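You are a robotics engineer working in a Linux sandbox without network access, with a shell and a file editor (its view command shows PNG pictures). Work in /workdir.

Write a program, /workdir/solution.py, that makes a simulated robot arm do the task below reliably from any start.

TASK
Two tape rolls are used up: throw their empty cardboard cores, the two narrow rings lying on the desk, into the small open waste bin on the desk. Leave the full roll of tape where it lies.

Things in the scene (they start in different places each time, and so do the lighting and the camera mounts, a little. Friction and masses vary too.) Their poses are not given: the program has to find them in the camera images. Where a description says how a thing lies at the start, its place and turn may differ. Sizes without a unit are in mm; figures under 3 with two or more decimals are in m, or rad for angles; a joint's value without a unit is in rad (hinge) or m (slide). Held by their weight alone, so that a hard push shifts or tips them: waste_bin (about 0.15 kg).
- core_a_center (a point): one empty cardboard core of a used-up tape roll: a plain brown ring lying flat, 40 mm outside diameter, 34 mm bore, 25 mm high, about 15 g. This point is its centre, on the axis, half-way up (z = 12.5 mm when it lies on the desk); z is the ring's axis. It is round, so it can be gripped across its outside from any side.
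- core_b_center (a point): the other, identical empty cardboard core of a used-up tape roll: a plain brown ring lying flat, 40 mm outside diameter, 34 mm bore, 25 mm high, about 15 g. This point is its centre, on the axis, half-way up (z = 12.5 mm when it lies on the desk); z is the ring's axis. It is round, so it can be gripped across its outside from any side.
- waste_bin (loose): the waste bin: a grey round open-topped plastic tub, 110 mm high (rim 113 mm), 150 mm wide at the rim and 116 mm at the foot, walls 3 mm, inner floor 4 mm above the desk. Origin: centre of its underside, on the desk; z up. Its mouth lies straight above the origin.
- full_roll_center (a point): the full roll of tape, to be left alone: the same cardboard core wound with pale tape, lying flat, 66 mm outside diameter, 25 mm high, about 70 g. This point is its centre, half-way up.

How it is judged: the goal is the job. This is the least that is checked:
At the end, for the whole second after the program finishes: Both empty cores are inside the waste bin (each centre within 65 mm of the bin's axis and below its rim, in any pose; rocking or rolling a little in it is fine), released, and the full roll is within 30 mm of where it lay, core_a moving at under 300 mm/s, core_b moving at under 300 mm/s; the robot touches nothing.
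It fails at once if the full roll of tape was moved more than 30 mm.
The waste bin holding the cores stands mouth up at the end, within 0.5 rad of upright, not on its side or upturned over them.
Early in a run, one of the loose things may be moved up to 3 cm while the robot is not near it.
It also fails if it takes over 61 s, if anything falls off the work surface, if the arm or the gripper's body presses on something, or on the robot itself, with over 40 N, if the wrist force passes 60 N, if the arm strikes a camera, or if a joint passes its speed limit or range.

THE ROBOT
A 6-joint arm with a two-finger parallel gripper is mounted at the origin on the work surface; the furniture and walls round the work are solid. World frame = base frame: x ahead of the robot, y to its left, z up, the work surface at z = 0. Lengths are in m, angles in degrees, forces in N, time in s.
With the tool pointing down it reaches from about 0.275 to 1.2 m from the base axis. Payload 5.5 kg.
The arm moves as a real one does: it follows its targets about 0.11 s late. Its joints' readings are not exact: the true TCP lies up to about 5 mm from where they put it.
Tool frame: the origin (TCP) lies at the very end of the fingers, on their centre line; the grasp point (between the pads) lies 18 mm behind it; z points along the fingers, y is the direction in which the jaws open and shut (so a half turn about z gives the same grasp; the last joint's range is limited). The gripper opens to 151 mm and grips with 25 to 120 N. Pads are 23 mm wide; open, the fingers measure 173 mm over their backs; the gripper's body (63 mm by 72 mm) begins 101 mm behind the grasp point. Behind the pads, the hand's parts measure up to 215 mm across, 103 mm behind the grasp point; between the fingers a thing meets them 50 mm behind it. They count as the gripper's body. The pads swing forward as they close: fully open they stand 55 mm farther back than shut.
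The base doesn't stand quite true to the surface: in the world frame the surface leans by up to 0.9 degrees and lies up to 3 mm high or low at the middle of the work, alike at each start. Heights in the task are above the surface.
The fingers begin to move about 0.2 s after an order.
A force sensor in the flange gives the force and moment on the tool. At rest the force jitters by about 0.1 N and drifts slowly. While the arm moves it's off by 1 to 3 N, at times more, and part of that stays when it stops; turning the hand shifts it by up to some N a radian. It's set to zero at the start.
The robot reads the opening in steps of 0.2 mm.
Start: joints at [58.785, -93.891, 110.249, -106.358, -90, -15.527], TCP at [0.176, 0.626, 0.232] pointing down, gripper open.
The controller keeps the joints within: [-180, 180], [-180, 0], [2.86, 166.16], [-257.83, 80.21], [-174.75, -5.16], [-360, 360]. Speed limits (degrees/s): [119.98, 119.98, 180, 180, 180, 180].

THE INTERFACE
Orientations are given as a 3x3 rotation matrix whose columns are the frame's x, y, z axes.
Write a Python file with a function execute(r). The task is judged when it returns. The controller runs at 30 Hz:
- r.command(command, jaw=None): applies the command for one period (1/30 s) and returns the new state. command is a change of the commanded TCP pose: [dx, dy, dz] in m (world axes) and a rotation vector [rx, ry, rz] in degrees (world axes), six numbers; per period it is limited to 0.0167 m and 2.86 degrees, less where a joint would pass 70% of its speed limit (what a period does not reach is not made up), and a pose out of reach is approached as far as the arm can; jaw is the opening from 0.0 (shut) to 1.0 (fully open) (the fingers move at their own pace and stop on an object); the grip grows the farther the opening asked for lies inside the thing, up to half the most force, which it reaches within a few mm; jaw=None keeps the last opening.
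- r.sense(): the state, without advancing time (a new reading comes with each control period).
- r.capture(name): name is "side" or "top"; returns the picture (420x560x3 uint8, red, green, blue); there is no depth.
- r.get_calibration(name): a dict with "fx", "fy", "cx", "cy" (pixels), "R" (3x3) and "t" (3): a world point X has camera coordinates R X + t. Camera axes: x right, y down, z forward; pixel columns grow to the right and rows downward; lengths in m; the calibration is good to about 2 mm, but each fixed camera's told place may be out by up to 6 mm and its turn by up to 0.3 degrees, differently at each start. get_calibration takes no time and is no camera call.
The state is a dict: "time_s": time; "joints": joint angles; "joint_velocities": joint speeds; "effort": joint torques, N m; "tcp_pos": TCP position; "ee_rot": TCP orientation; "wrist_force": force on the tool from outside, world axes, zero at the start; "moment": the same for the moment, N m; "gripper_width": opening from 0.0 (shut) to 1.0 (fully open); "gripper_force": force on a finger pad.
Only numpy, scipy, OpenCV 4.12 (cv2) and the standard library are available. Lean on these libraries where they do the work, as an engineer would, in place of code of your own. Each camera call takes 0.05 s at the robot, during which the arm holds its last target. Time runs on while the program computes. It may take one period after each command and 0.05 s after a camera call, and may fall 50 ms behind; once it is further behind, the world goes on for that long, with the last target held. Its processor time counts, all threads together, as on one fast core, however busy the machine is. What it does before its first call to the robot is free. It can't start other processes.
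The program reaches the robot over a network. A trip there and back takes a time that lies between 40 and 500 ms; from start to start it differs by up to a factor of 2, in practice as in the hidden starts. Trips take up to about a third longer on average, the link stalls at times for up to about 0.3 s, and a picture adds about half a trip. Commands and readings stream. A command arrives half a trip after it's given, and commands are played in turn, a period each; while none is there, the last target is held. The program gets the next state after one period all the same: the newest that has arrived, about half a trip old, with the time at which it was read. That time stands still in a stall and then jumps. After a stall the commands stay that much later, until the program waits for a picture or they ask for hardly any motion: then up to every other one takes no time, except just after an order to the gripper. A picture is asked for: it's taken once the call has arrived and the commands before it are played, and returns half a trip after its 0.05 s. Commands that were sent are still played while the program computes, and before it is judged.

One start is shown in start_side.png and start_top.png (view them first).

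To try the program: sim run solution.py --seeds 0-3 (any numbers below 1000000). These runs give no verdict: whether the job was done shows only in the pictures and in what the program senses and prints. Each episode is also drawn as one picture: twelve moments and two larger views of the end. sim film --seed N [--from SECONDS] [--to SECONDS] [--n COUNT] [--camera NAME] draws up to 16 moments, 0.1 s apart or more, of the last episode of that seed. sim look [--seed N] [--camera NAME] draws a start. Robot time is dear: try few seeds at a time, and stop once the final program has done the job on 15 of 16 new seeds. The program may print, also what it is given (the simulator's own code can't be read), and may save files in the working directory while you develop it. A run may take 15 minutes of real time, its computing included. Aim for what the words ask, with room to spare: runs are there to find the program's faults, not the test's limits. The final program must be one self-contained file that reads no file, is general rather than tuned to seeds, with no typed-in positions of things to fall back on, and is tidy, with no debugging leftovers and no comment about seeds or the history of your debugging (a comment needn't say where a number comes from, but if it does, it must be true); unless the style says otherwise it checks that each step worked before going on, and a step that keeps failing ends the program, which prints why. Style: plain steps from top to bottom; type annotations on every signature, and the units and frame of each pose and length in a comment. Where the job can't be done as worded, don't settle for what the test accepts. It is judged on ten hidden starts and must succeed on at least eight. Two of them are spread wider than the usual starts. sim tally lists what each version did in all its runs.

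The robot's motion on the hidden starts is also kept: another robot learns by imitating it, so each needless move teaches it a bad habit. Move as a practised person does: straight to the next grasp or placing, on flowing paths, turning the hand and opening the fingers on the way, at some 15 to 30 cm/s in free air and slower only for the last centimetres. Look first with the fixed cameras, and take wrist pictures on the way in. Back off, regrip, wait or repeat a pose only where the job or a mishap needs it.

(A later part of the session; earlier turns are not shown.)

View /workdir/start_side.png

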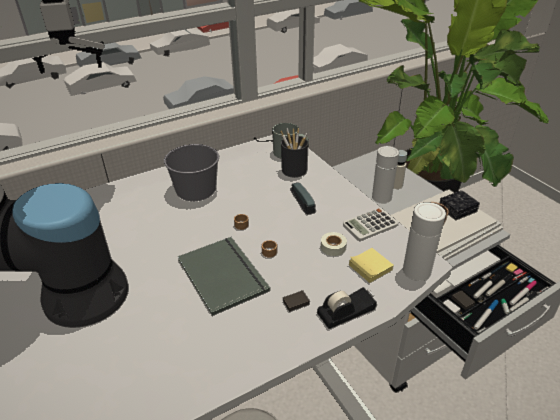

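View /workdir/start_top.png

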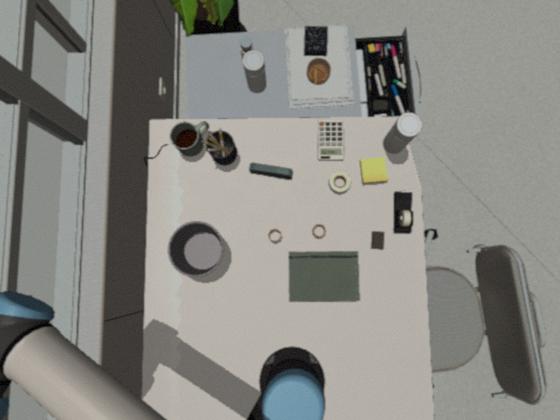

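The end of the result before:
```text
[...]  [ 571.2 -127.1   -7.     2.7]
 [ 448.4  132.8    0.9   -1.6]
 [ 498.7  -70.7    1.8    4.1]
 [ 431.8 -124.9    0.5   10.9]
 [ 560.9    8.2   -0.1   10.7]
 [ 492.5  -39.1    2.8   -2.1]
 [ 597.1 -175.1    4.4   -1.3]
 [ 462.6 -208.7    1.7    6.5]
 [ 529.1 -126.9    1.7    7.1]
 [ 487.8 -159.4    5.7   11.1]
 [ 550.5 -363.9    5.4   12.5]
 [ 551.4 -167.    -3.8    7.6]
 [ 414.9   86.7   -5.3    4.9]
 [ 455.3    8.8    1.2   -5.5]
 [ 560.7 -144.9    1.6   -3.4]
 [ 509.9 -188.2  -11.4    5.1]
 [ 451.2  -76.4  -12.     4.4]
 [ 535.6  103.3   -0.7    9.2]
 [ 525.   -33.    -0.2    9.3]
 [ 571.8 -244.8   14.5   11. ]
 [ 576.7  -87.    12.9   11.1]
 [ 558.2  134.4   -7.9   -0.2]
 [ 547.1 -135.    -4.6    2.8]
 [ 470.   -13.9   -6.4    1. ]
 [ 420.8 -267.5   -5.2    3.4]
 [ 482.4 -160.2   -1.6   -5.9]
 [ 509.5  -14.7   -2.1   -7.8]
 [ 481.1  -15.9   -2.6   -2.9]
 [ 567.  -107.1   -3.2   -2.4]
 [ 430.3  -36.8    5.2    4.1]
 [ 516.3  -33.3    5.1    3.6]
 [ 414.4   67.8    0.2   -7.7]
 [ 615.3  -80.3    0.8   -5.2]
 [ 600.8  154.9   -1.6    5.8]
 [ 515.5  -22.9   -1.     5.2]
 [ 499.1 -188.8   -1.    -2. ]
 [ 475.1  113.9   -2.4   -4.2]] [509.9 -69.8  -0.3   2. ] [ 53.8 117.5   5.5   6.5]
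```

```bash
cd /workdir; mkdir -p probe; cat vis.py > probe.py; cat >> probe.py <<'E'
import pickle,time
from scipy.spatial.transform import Rotation as Rot
def execute(r):
    np.set_printoptions(precision=4,suppress=True,linewidth=200)
    cal={n:r.get_calibration(n) for n in('top','side')}
    log={'cal':cal,'shots':[]}
    def shot():
        a,b=r.capture('top'),r.capture('side'); log['shots'].append((a,b,r.sense())); return View(a,cal['top']),View(b,cal['side'])
    top,side=shot()
    cores=[]
    for p,v in ring_cands(top)[:3]:
        a,sa=match_ring(top,p,.006); b,sb=match_ring(side,p,.02); c,sc=match_ring(side,p,.02,True)
        if sb>sc: cores.append((a+b)/2); print(a,b)
    s=r.sense(); P=s['tcp_pos'].copy(); Y=[np.degrees(np.arctan2(s['ee_rot'][1,0],s['ee_rot'][0,0]))]
    def go(p,yaw=None,jaw=None,v=.25):
        d=np.array(p)-P; dy=0 if yaw is None else yaw-Y[0]
        n=int(max(np.linalg.norm(d)/v*1.57,abs(dy)/50,.3)*30)
        w=np.diff(1-np.cos(np.linspace(0,np.pi,n+1)))/2
        for k in w: s=r.command(np.r_[d*k,0,0,dy*k],jaw)
        P[:]=p; Y[0]+=dy
        for i in range(8): s=r.command(np.zeros(6))
        print('at',s['time_s'],s['tcp_pos']-P,s['wrist_force'],s['gripper_width']*151)
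    c=cores[0]
    go([*c,.232],60,.5); go([*c,.06]); shot()
    go([*c,.06],150); shot(); go([*c,.06],105); shot()
    go([*c,.012],v=.1); shot()
    for i in range(30):
        s=r.command(np.zeros(6),.15); print(f"{s['time_s']:.2f} {s['gripper_width']*151:.1f} {s['gripper_force']:.1f}",s['wrist_force'])
    shot()
    for i in range(20):
        s=r.command(np.zeros(6),.5); print(f"{s['time_s']:.2f} {s['gripper_width']*151:.1f} {s['gripper_force']:.1f}")
    go([*c,.08]); shot()
    for q in ([.42,.12],[.30,.25],[.33,-.30],[.62,-.05]):
        go([*q,.08],jaw=0); go([*q,.014]); f0=r.sense()['wrist_force'][2]
        for i in range(90):
            s=r.command([0,0,-.0003,0,0,0]); P[2]-=.0003
            if s['wrist_force'][2]-f0>3: break
        print('touch',s['tcp_pos'],P,s['wrist_force'])
        go([*q,.08])
    pickle.dump(log,open(f'/workdir/probe/{time.time():.2f}.pkl','wb'))
E
sim run probe.py --seeds 0
```

```text
seed 0: stopped at 19.95 s: the force at the wrist passed 60 N (19.95 s, 0.06 s of it while the program computed)
  peaks (forces smoothed over 0.04 s; joint_speed as a share of its limit): {'wrist_N': 62.42, 'joint_speed': 0.43}
  printed:
    [ 0.5191 -0.1705] [ 0.5114 -0.1677]
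    [ 0.5712 -0.1271] [ 0.5641 -0.1244]
    at 5.9417 [-0.  0. -0.] [ 2.0602 -0.2253 -0.2421] 75.46094827586207
    at 7.275 [-0.0001  0.0001 -0.    ] [ 2.3011 -0.3836 -0.1127] 75.46094827586207
    at 9.6083 [ 0. -0.  0.] [-9.7174 -5.1165  0.1067] 75.46094827586207
    at 11.0083 [-0.  0. -0.] [-4.7658 -0.1876 -0.0378] 75.46094827586207
    at 12.2583 [ 0.0009 -0.0008  0.001 ] [-5.2267  0.3992 -0.3892] 75.46094827586207
    12.53 75.5 0.0 [-4.8657 -0.1014  0.4854]
    12.57 75.5 0.0 [-4.8632 -0.148   0.278 ]
    12.60 75.5 0.0 [-4.6547 -0.28    0.4568]
    12.64 75.5 0.0 [-4.8356 -0.2126  0.5466]
    12.68 75.5 0.0 [-4.8804 -0.2125  0.3905]
    12.71 75.5 0.0 [-4.8039 -0.1602  0.4462]
    12.73 75.5 0.0 [-5.0298 -0.1515  0.3499]
    12.78 72.8 0.0 [-4.9556 -0.1527  0.123 ]
    12.80 69.0 0.0 [-4.8342 -0.0113  0.2122]
    12.82 65.3 0.0 [-4.7526 -0.1007  0.0776]
    12.88 57.1 0.0 [-4.7572  0.0571  0.2884]
    12.91 51.8 0.0 [-4.6737 -0.1546  0.2707]
    12.93 47.8 0.0 [-4.7852  0.0284  0.2766]
    12.97 41.2 0.0 [-4.6385  0.0327  0.2166]
    13.00 37.4 17.6 [-7.7624  1.1965 14.4263]
    13.03 34.7 59.1 [-9.7494  2.9115 20.1069]
    13.07 34.5 59.1 [-10.1855   3.3751  17.5003]
    13.11 34.5 59.2 [-10.032    3.3064  17.0912]
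    13.13 34.5 59.2 [-10.1141   3.2432  17.1806]
    13.17 34.5 59.2 [-10.0041   3.2957  17.0055]
    13.20 34.5 59.2 [-9.8904  3.1849 16.9513]
    13.23 34.5 59.2 [-9.902   3.1684 16.7708]
    13.27 34.5 59.2 [-9.9463  3.1432 16.779 ]
    13.30 34.5 59.2 [-9.9925  2.9597 16.5688]
    13.32 34.5 59.2 [-10.0086   3.0066  16.6745]
    13.36 34.5 59.3 [-10.026    3.2147  16.7794]
    13.41 34.5 59.3 [-9.9988  2.9218 16.7538]
    13.44 34.5 59.3 [-10.0568   3.1654  16.7721]
    13.47 34.5 59.3 [-10.0375   2.9803  16.7517]
    13.51 34.5 59.3 [-9.9271  3.0962 16.8359]
    13.78 34.5 59.3
    13.82 34.5 59.3
    13.85 34.5 59.3
    13.88 34.5 59.3
    13.92 34.5 59.3
    13.95 34.5 59.3
    13.98 34.5 59.3
    14.02 37.2 12.2
    14.04 40.9 0.0
    14.07 46.3 0.0
    14.11 51.6 0.0
    14.14 56.9 0.0
    14.18 62.2 0.0
    14.22 68.8 0.0
    14.25 74.1 0.0
    14.28 75.2 0.0
    14.31 75.5 0.0
    14.35 75.5 0.0
    14.38 75.5 0.0
    14.42 75.5 0.0
    at 15.075 [ 0.0002 -0.0002  0.0001] [-4.9876 -0.3265  0.1248] 75.46094827586207
    at 17.4833 [ 0.     -0.0001  0.    ] [-4.8874 -0.6946 -0.4393] 0.0
    at 18.1583 [-0.0003  0.     -0.    ] [-4.7456 -0.2176  0.0545] 0.0
    touch [0.4201 0.12   0.001 ] [ 0.42   0.12  -0.001] [-8.965   0.9069 12.8142]
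seed 0 drawn, picture: /workdir/pics/film_21_0.png
1 run
```

View /workdir/pics/film_21_0.png

```bash
cd /workdir; sim film --help; sim film --seed 0 --from 11.5 --to 14 --n 6
```

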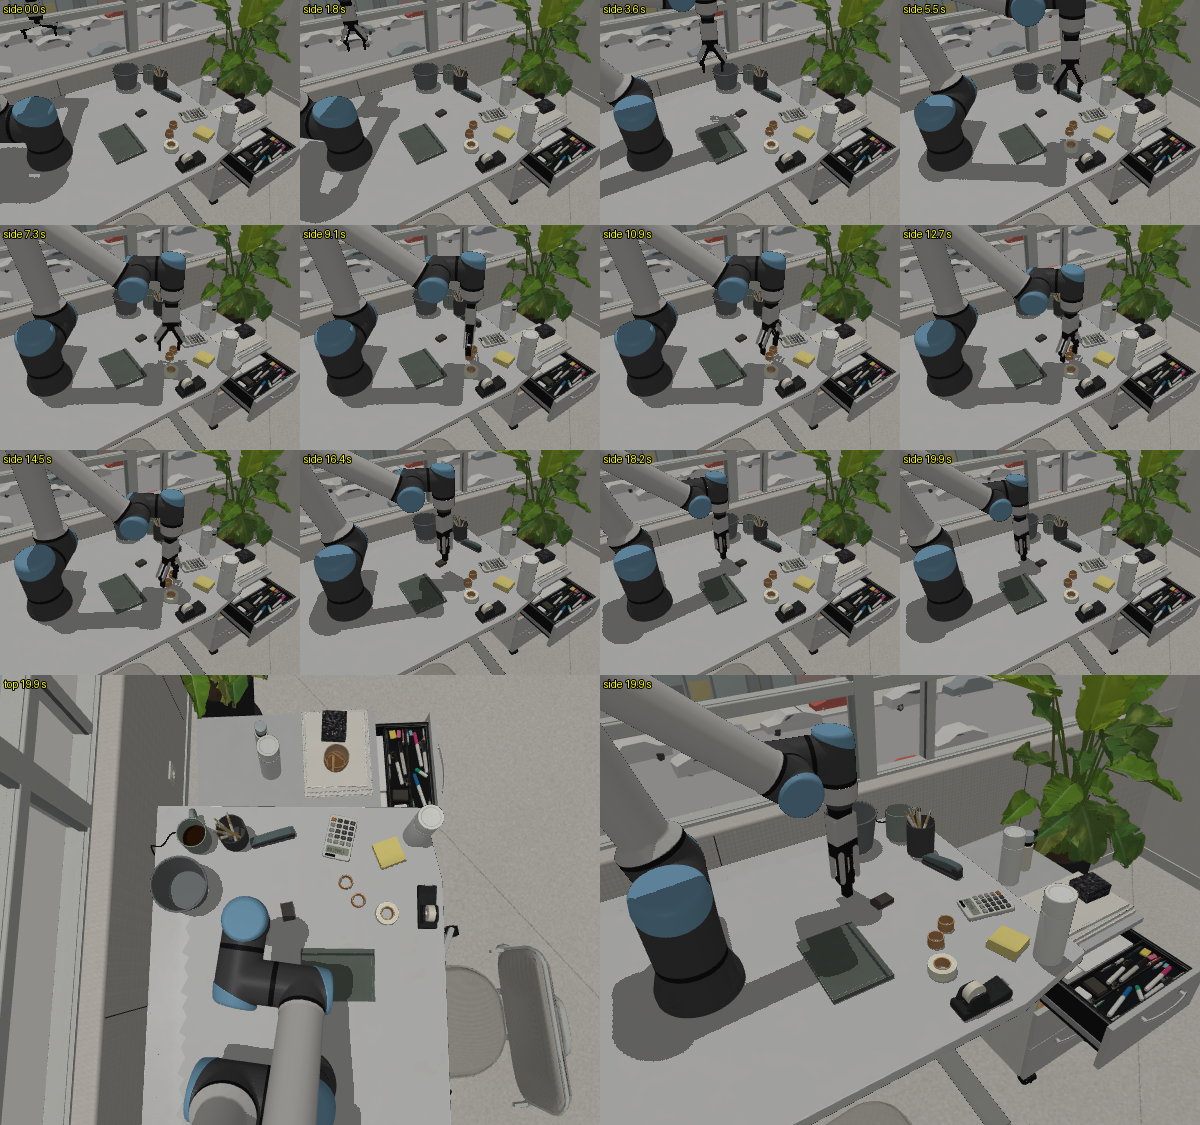

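```text
usage: sim film [-h] [--seed SEED] [--from START] [--to STOP] [--n N]
                [--camera CAMERA]

options:
  -h, --help       show this help message and exit
  --seed SEED
  --from START
  --to STOP
  --n N
  --camera CAMERA
picture: /workdir/pics/part_0_0.png
```

```bash
cd /workdir; cat > watch.py <<'E'
import numpy as np, cv2, pickle, time
def execute(r):
    d={n:[r.capture(n)] for n in('top','side')}; d.update({n+'_cal':r.get_calibration(n) for n in('top','side')})
    pickle.dump(d,open(f"/workdir/data/{time.time():.3f}.pkl","wb"))
    prev=cv2.blur(d['side'][0],(3,3))
    while r.sense()['time_s']<9:
        for i in range(6): r.command(np.zeros(6))
        a=cv2.blur(r.capture('side'),(3,3)); m=cv2.absdiff(a,prev).max(2)>25; prev=a
        if m.sum()>10:
            y,x=np.nonzero(m); print(round(r.sense()['time_s'],2),m.sum(),x.min(),x.max(),y.min(),y.max())
E
sim run watch.py --seeds 20-25 | grep -v peaks
```

```text
seed 20: ran (10.62 s)
seed 21: ran (10.32 s)
seed 22: ran (10.53 s)
seed 23: ran (10.37 s)
seed 24: ran (10.5 s)
seed 25: ran (10.32 s)
seed 20 drawn, picture: /workdir/pics/film_27_20.png
seed 21 drawn, picture: /workdir/pics/film_27_21.png
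seed 22 drawn, picture: /workdir/pics/film_27_22.png
seed 23 drawn, picture: /workdir/pics/film_27_23.png
seed 24 drawn, picture: /workdir/pics/film_27_24.png
seed 25 drawn, picture: /workdir/pics/film_27_25.png
6 run
```

```bash
cd /workdir; cat > solution.py <<'E'
"""Drop the two empty tape cores into the waste bin and leave the full roll alone.

Unless a comment says otherwise, lengths are in m and positions in the world (base) frame;
"xy" is a position on the desk. The tool always points down. Its yaw, in degrees, is the
direction of its x axis about world z; the jaws move at right angles to that.
"""
from dataclasses import dataclass
from typing import Any

import cv2
import numpy as np
from scipy import ndimage

# Sizes of the things, m.
CORE_R, BORE_R, CORE_H = 0.020, 0.017, 0.025
ROLL_R = 0.033
BIN_R, BIN_H = 0.075, 0.113
CORE_COUNT = 2

# The searched part of the desk: middle and half size (m, world xy), and its map's cell (m).
DESK_MID, DESK_HALF = np.array([0.52, 0.0]), np.array([0.34, 0.48])
CELL = 0.002
SHIFT = 0.044  # m; how far from its last place a thing is looked for

# The hand, m.
FULL_OPENING, PICK_OPENING, GRIP_OPENING = 0.151, 0.072, 0.028
PAD_HALF_WIDTH = 0.0115
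# Its outline when open to pick: height above the desk, half length along the jaws, half width.
HAND_OUTLINE = ((0.012, 0.047, PAD_HALF_WIDTH), (0.05, 0.065, 0.015), (0.10, 0.095, 0.02))

# TCP heights, m, world z.
TRAVEL_Z, LOOK_Z, GRASP_Z, RELEASE_Z = 0.19, 0.085, 0.010, 0.124

PERIOD = 1 / 30  # s
FAST, SLOW = 0.29, 0.07  # m/s
ACCEL = 0.9  # m/s^2
TURN_RATE = 75.0  # degrees/s
TRIES = 3


class Failure(Exception):
    """A step that cannot be made to work."""


# ---------------------------------------------------------------- seeing

class View:
    """One picture, with its colours taken relative to the desk's."""

    def __init__(self, r: Any, name: str) -> None:
        cal = r.get_calibration(name)
        self.K = np.array([[cal["fx"], 0, cal["cx"]], [0, cal["fy"], cal["cy"]], [0, 0, 1]])
        self.R, self.t = np.asarray(cal["R"]), np.asarray(cal["t"])  # world to camera, m
        self.eye = -self.R.T @ self.t  # camera position, m, world
        rgb = r.capture(name).astype(np.float32)
        desk = np.median(self.plan(rgb, DESK_MID, 0.7 * DESK_HALF, 0.0, 0.01), axis=(0, 1))
        red, green, blue = (plane / level for plane, level in zip(cv2.split(rgb), desk))
        self.grey = (red + green + blue) / 3
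        self.brown = (red - green) / (red + green + 0.2)
        self.tint = green - blue

    def plan(self, image: np.ndarray, mid: np.ndarray, half: np.ndarray | float, z: float,
             cell: float = CELL) -> np.ndarray:
        """The image cast on the level plane at height z, over mid +- half; rows run along x."""
        n = np.round(np.broadcast_to(half, 2) / cell).astype(int)
        corner = np.append(mid - n * cell, z)
        to_camera = np.column_stack([self.R[:, 1] * cell, self.R[:, 0] * cell,
                                     self.R @ corner + self.t])
        return cv2.warpPerspective(image, self.K @ to_camera, (2 * n[1] + 1, 2 * n[0] + 1),
                                   flags=cv2.INTER_LINEAR | cv2.WARP_INVERSE_MAP,
                                   borderMode=cv2.BORDER_REPLICATE)


def grid(half: float, cell: float = CELL) -> np.ndarray:
    """The xy of each cell of a square map, relative to its middle."""
    n = round(half / cell)
    return np.stack(np.mgrid[-n:n + 1, -n:n + 1], axis=-1) * cell


def disc(cells: np.ndarray, centre: np.ndarray | float, radius: float) -> np.ndarray:
    """How much of each cell a disc covers."""
    inside = radius - np.linalg.norm(cells - centre, axis=-1)
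    return np.clip(inside / CELL + 0.5, 0, 1).astype(np.float32)


def peak(score: np.ndarray, mid: np.ndarray, cell: float = CELL) -> tuple[np.ndarray, float]:
    """The xy and the value of the highest peak of a map centred on mid."""
    best = np.unravel_index(np.argmax(score), score.shape)
    excess = score - (score[best] - 0.08)
    hills, _ = ndimage.label(excess > 0)
    at = np.array(ndimage.center_of_mass(excess * (hills == hills[best])))
    return mid + (at - (np.array(score.shape) - 1) / 2) * cell, float(score[best])


def match_ring(view: View, near: np.ndarray, reach: float, wound: bool) -> tuple[np.ndarray, float]:
    """The xy and correlation of the best fit of a flat-lying core within reach of near.

    Tape hides the outer wall of a wound core, so from the side it shows less brown.
    """
    cells = grid(0.042)
    lean = (near - view.eye[:2]) / (view.eye[2] - CORE_H / 2) * CORE_H / 2  # top edge's parallax
    slices = [disc(cells, k * lean, CORE_R) for k in np.linspace(-1, 1, 5)]
    outline = np.max(slices, axis=0)
    hole = np.minimum(disc(cells, lean, BORE_R), disc(cells, -lean, BORE_R))
    pattern = cv2.GaussianBlur((slices[-1] if wound else outline) - hole, (0, 0), 0.8)
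    mask = cv2.dilate(outline, cv2.getStructuringElement(cv2.MORPH_ELLIPSE, (9, 9)))
    brown = view.plan(view.brown, near, 0.042 + reach, CORE_H / 2)
    # The weights sum to zero; the floor on the spread keeps blank desk from correlating.
    mask /= mask.sum()
    pattern -= (pattern * mask).sum()
    weights = pattern * mask / np.sqrt((pattern ** 2 * mask).sum())
    mean = cv2.matchTemplate(brown, mask, cv2.TM_CCORR)
    variance = cv2.matchTemplate(brown ** 2, mask, cv2.TM_CCORR) - mean ** 2
    return peak(cv2.matchTemplate(brown, weights, cv2.TM_CCORR) / np.sqrt(variance + 2e-5), near)


def find_rings(top: View) -> list[np.ndarray]:
    """The xy of every brown ring of a core's size seen from above, wound or not."""
    cells = grid(0.028)
    pattern = disc(cells, 0.0, CORE_R + 0.001) - disc(cells, 0.0, BORE_R - 0.001)
    score = cv2.matchTemplate(top.plan(top.brown, DESK_MID, DESK_HALF, CORE_H / 2),
                              cv2.GaussianBlur(pattern, (0, 0), 0.8), cv2.TM_CCOEFF_NORMED)
    spots = np.argwhere((score > 0.58) & (score == cv2.dilate(score, np.ones((21, 21)))))
    rough = DESK_MID + (spots - (np.array(score.shape) - 1) / 2) * CELL
    return [match_ring(top, xy, 0.008, False)[0] for xy in rough]


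def match_bin(top: View, near: np.ndarray, reach: np.ndarray | float) -> tuple[np.ndarray, float]:
    """The xy of the best rim-sized dark circle, and about how much of its edge is seen."""
    cell, margin = 0.003, 0.09
    shade = np.log(top.plan(top.grey, near, reach + margin, BIN_H, cell) + 0.05)
    shade = cv2.GaussianBlur(shade, (0, 0), 0.8)
    slopes = [cv2.Sobel(shade, -1, k, 1 - k, scale=1 / 8) for k in (0, 1)]
    strength = cv2.magnitude(*slopes) + 0.03
    cells = grid(margin, cell)
    radius = np.linalg.norm(cells, axis=-1, keepdims=True) + 1e-9
    band = np.exp(-0.5 * ((radius - BIN_R) / cell) ** 2)
    outward = (cells / radius * band / band.sum()).astype(np.float32)
    score = sum(cv2.matchTemplate(slopes[k] / strength, outward[..., k], cv2.TM_CCORR)
                for k in (0, 1))
    return peak(score, near, cell)


@dataclass
class Scene:
    """Where the things are (xy, m, world), and the pictures they were first found in."""
    top: View
    side: View
    cores: list[np.ndarray]  # those still on the desk
    roll: np.ndarray
    bin: np.ndarray
    side_error: np.ndarray  # m; a thing's xy as the side camera sees it, less its true xy


def survey(r: Any) -> Scene:
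    """Find the bin, the full roll and the cores on the desk with both cameras."""
    top, side = View(r, "top"), View(r, "side")
    bin_xy, seen = match_bin(top, DESK_MID, DESK_HALF - 0.04)
    if seen < 0.5:
        raise Failure("the bin cannot be seen")
    cores, rolls, gaps = [], [], []
    for xy in find_rings(top):
        if np.linalg.norm(xy - bin_xy) < BIN_R:
            continue
        bare_xy, bare = match_ring(side, xy, 0.026, False)
        wound_xy, wound = match_ring(side, xy, 0.026, True)
        (cores if bare > wound else rolls).append(xy)
        if max(bare, wound) > 0.85:
            gaps.append((bare_xy if bare > wound else wound_xy) - xy)
    if len(rolls) != 1 or not gaps:
        raise Failure("the full roll cannot be told from the empty cores")
    # The cameras' errors are independent, so the truth is taken to lie half-way between them.
    error = np.median(gaps, axis=0) / 2
    return Scene(top, side, [xy + error for xy in cores], rolls[0] + error, bin_xy + error, error)


# ---------------------------------------------------------------- moving

def rounded(corners: list[np.ndarray]) -> np.ndarray:
    """Closely spaced points along a line through the corners, with each bend rounded off."""
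    points = [corners[0]]
    u = np.linspace(0, 1, 40)[:, None]
    for i in range(1, len(corners) - 1):
        ends = []
        for j in (i - 1, i + 1):
            leg = corners[j] - corners[i]
            share = 1.0 if j in (0, len(corners) - 1) else 0.5
            ends.append(corners[i] + leg * min(share, 0.14 / max(np.linalg.norm(leg), 1e-9)))
        points.extend((1 - u) ** 2 * ends[0] + 2 * u * (1 - u) * corners[i] + u ** 2 * ends[1])
    points = np.array(points + [corners[-1]])
    along = np.append(0, np.cumsum(np.linalg.norm(np.diff(points, axis=0), axis=1)))
    even = np.linspace(0, along[-1], int(along[-1] / 0.002) + 3)
    return np.column_stack([np.interp(even, along, axis) for axis in points.T])


def arrival_times(path: np.ndarray) -> np.ndarray:
    """When (s) to pass each point: from rest to rest, easing off in bends and near the desk."""
    steps = np.diff(path, axis=0)
    ds = np.linalg.norm(steps, axis=1).mean() + 1e-9
    bend = np.linalg.norm(np.diff(steps, axis=0), axis=1) / ds ** 2  # curvature, 1/m
    limit = np.pad(np.minimum(FAST, np.sqrt(1.5 * ACCEL / (bend + 1e-9))), 1)
    if path[-1, 2] < CORE_H:
        limit = np.where(path[:, 2] < CORE_H + 0.005, np.minimum(limit, SLOW), limit)
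    gain = 2 * ACCEL * ds * np.arange(len(path))
    forward = np.minimum.accumulate(limit ** 2 - gain) + gain
    backward = np.minimum.accumulate((limit ** 2 + gain)[::-1])[::-1] - gain
    speed = np.sqrt(np.maximum(np.minimum(forward, backward), 0))
    return np.append(0, np.cumsum(2 * ds / (speed[:-1] + speed[1:])))


class Arm:
    """The commanded TCP position (m, world) and yaw (degrees), and the moves made with them."""

    def __init__(self, r: Any) -> None:
        self.r = r
        state = r.sense()
        self.pos = np.array(state["tcp_pos"], dtype=float)
        self.yaw = float(np.degrees(np.arctan2(state["ee_rot"][1][0], state["ee_rot"][0][0])))

    def move(self, corners: list[np.ndarray], yaw: float | None = None,
             opening: float | None = None) -> None:
        """Sweep past the corners (m, world) to the last, turning and opening on the way."""
        path = rounded([self.pos, *corners])
        times = arrival_times(path)
        turn = 0.0 if yaw is None else yaw - self.yaw
        turn_share = 0.85  # of the move's time
        count = int(max(times[-1], 1.5 * abs(turn) / TURN_RATE / turn_share) / PERIOD) + 1
        for phase in np.arange(1, count + 1) / count:
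            pos = np.array([np.interp(phase * times[-1], times, axis) for axis in path.T])
            u = min(phase / turn_share, 1.0)
            step = 0.0 if yaw is None else yaw - turn * (1 - u * u * (3 - 2 * u)) - self.yaw
            self.r.command([*(pos - self.pos), 0, 0, step],
                           None if opening is None else opening / FULL_OPENING)
            self.pos, self.yaw = pos, self.yaw + step

    def travel(self, xy: np.ndarray, z: float, yaw: float | None = None,
               opening: float | None = None) -> None:
        """Go up, across above everything on the desk, and down to height z over xy."""
        rise = [np.append(self.pos[:2], TRAVEL_Z)] if self.pos[2] < TRAVEL_Z else []
        self.move([*rise, np.append(xy, max(z, TRAVEL_Z)), np.append(xy, z)], yaw, opening)

    def hold(self, opening: float | None = None) -> dict:
        """Stay put for one period; the newest state."""
        return self.r.command(np.zeros(6), None if opening is None else opening / FULL_OPENING)


def execute(r: Any) -> None:
    cv2.setNumThreads(1)
    arm = Arm(r)
    scene = survey(r)
    for k, xy in enumerate(scene.cores):
        print(xy, r.sense()["time_s"])
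        arm.travel(xy, LOOK_Z, (60, 130)[k], PICK_OPENING)
        View(r, "side")
        arm.move([np.append(xy, GRASP_Z)])
        arm.hold(GRIP_OPENING)
        View(r, "side")
        View(r, "top")
        for i in range(12):
            s = arm.hold()
        print(s["gripper_width"] * 151, s["gripper_force"], s["wrist_force"])
        arm.travel(scene.bin, RELEASE_Z)
        for i in range(15):
            s = arm.hold(PICK_OPENING)
        View(r, "side")
E
cat > wrap.py <<'E'

import pickle as _pk, time as _tm
_execute = execute
class _Log:
    def __init__(s, r): s.r=r; s.shots=[]; s.states=[]; s.cmds=[]
    def sense(s): return s.r.sense()
    def get_calibration(s,n): return s.r.get_calibration(n)
    def capture(s,n):
        a=s.r.capture(n); s.shots.append((n,a,s.r.sense(),len(s.cmds))); return a
    def command(s,c,jaw=None):
        st=s.r.command(c,jaw); s.states.append(st); s.cmds.append((np.array(c),jaw)); return st
def execute(r):
    np.set_printoptions(precision=4,suppress=True,linewidth=200)
    L=_Log(r)
    try: _execute(L)
    finally:
        f=f'/workdir/logs/{_tm.time():.3f}.pkl'; print(f)
        _pk.dump(dict(shots=L.shots,states=L.states,cmds=L.cmds,cal={n:r.get_calibration(n) for n in('top','side')}),open(f,'wb'))
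E
cat > t2.py <<'E'
import pickle,glob,time
from solution import *
np.set_printoptions(precision=1,suppress=True,linewidth=200)
class R:
    def __init__(s,d): s.d=d
    def capture(s,n): return s.d[n][0]
    def get_calibration(s,n): return s.d[n+'_cal']
cv2.setNumThreads(1)
for f in sorted(glob.glob('data/*.pkl')):
    d=pickle.load(open(f,'rb')); t=time.process_time(); s=survey(R(d)); t=time.process_time()-t
    print(len(s.cores),s.side_error*1e3,f'{t:.3f}',[f"{match_ring(s.side,c,.026,False)[1]:.2f}/{match_ring(s.side,c,.026,True)[1]:.2f}" for c in s.cores+[s.roll]])
E
python3 t2.py; mkdir -p logs; cat solution.py wrap.py > dev.py; sim run dev.py --seeds 2-3
```

```text
2 [ 3.  -5.9] 0.225 ['0.96/0.72', '0.97/0.76', '0.61/0.97']
2 [-3.7  1.3] 0.197 ['0.91/0.61', '0.91/0.55', '0.59/0.98']
2 [0.7 1.4] 0.201 ['0.95/0.79', '0.95/0.63', '0.58/0.98']
2 [-0.1  5.3] 0.192 ['0.97/0.72', '0.96/0.80', '0.58/0.98']
2 [ 1.7 -1. ] 0.146 ['0.95/0.74', '0.96/0.68', '0.57/0.96']
2 [0.8 3.2] 0.117 ['0.95/0.71', '0.95/0.70', '0.56/0.95']
2 [2.6 5.6] 0.110 ['0.96/0.71', '0.95/0.70', '0.58/0.98']
2 [-2.6  3. ] 0.112 ['0.96/0.82', '0.94/0.72', '0.59/0.93']
2 [ 0.4 -2.5] 0.111 ['0.95/0.76', '0.95/0.69', '0.56/0.97']
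2 [-6.  2.] 0.114 ['0.96/0.74', '0.95/0.69', '0.60/0.96']
2 [-0.2  4.6] 0.110 ['0.96/0.75', '0.96/0.82', '0.59/0.94']
2 [6.5 5.5] 0.114 ['0.98/0.71', '0.97/0.79', '0.58/0.98']
2 [-2.3  1. ] 0.112 ['0.96/0.71', '0.95/0.81', '0.59/0.96']
2 [-3.2  0.5] 0.116 ['0.96/0.68', '0.96/0.79', '0.58/0.98']
2 [-1.2 -4. ] 0.110 ['0.97/0.63', '0.96/0.75', '0.57/0.98']
2 [-1.6 -1.1] 0.113 ['0.94/0.76', '0.95/0.73', '0.58/0.97']
2 [2.7 2. ] 0.110 ['0.96/0.74', '0.96/0.77', '0.63/0.95']
2 [ 0.3 -2.7] 0.110 ['0.96/0.75', '0.96/0.80', '0.60/0.98']
2 [-0.8  2.6] 0.109 ['0.96/0.75', '0.96/0.84', '0.59/0.96']
2 [-1.2 -2. ] 0.110 ['0.95/0.82', '0.96/0.70', '0.57/0.98']
2 [-7.2 -3.7] 0.111 ['0.96/0.63', '0.95/0.72', '0.61/0.95']
2 [1.3 3.3] 0.116 ['0.97/0.75', '0.98/0.71', '0.60/0.97']
2 [-2.2  3. ] 0.109 ['0.98/0.70', '0.97/0.72', '0.58/0.98']
2 [-0.4  3.2] 0.111 ['0.95/0.79', '0.95/0.80', '0.55/0.90']
2 [ 1.1 -7. ] 0.112 ['0.95/0.64', '0.95/0.69', '0.58/0.97']
2 [4.3 5.6] 0.109 ['0.97/0.80', '0.97/0.73', '0.59/0.96']
seed 2: ran (15.33 s, 0.09 s of it while the program computed)
  peaks (forces smoothed over 0.04 s; joint_speed as a share of its limit): {'wrist_N': 19.19, 'joint_speed': 0.55}
  printed:
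    [ 0.4319 -0.1196] 0.4417
    34.07913793103449 59.07071380716616 [-5.8538  3.838  17.3273]
    [0.5609 0.0136] 8.2667
    34.74301724137931 59.18539433419028 [-6.7737  3.5804 17.2494]
    /workdir/logs/1799217290.222.pkl
seed 3: stopped at 3.48 s: the arm or the gripper's body pressed on something with over 40 N (gripper body on waste_bin_c8) (3.48 s, 0.07 s of it while the program computed)
  peaks (forces smoothed over 0.04 s; joint_speed as a share of its limit): {'wrist_N': 41.09, 'joint_speed': 0.31}
  printed:
    [0.4488 0.1342] 0.3
    /workdir/logs/1799217235.603.pkl
seed 2 drawn, picture: /workdir/pics/film_29_2.png
seed 3 drawn, picture: /workdir/pics/film_29_3.png
2 run
```

```bash
cd /workdir; cat > show.py <<'E'
import pickle,sys,cv2,numpy as np
d=pickle.load(open(sys.argv[1],'rb'));T=[]
def proj(c,X):
    p=c['R']@X+c['t'];return np.array([c['fx']*p[0]/p[2]+c['cx'],c['fy']*p[1]/p[2]+c['cy']])
for n,a,s,k in d['shots'][2:]:
    c=d['cal'][n]; P=s['tcp_pos'];R=s['ee_rot']; w=s['gripper_width']*.151
    print(n,s['time_s'],P,w)
    S=5;o=np.round(proj(c,P+[0,0,.03])).astype(int)-50
    b=cv2.resize(cv2.getRectSubPix(a[...,::-1].copy(),(100,100),tuple((o+49.5).astype(float))),None,fx=S,fy=S,interpolation=cv2.INTER_CUBIC)
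    back=.079-np.sqrt(.079**2-w*w/4)
    for sg in(-1,1):
        for u in(w/2,w/2+.011):
            for v in(-.0115,.0115):
                q=(proj(c,P+R@[v,sg*u,-back])-o+.5)*S; cv2.circle(b,tuple(q.astype(int)),2,(0,0,255),-1)
    for h,L,_ in ((0.05, 0.065, 0.015), (0.10, 0.095, 0.02)):
        for sg in(-1,1):
            q=(proj(c,P+R@[0,sg*L,-h+.01])-o+.5)*S; cv2.circle(b,tuple(q.astype(int)),3,(0,255,0),-1)
    T.append(b)
while len(T)%4:T.append(T[0]*0)
cv2.imwrite('pics/a.png',np.vstack([np.hstack(T[i:i+4]) for i in range(0,len(T),4)]))
E
python3 show.py logs/1799217290.222.pkl
```

View /workdir/pics/a.png

View /workdir/pics/film_29_3.png

```text
side 3.8917 [ 0.43155123 -0.11931348  0.08603658] 0.07192025862068967
side 4.925 [ 0.43183558 -0.11953332  0.01001424] 0.07192025862068967
top 5.0583 [ 0.43191919 -0.11959704  0.00998936] 0.05244646551724138
side 8.2667 [0.54579441 0.21768791 0.12400374] 0.07192025862068967
side 10.1833 [0.56056104 0.01365983 0.0858013 ] 0.07192025862068967
side 11.1333 [0.56064021 0.01361687 0.01038872] 0.07192025862068967
top 11.2667 [0.56082243 0.01358064 0.0099777 ] 0.06572405172413794
side 14.0083 [0.54579087 0.21768703 0.12399911] 0.07192025862068967
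```

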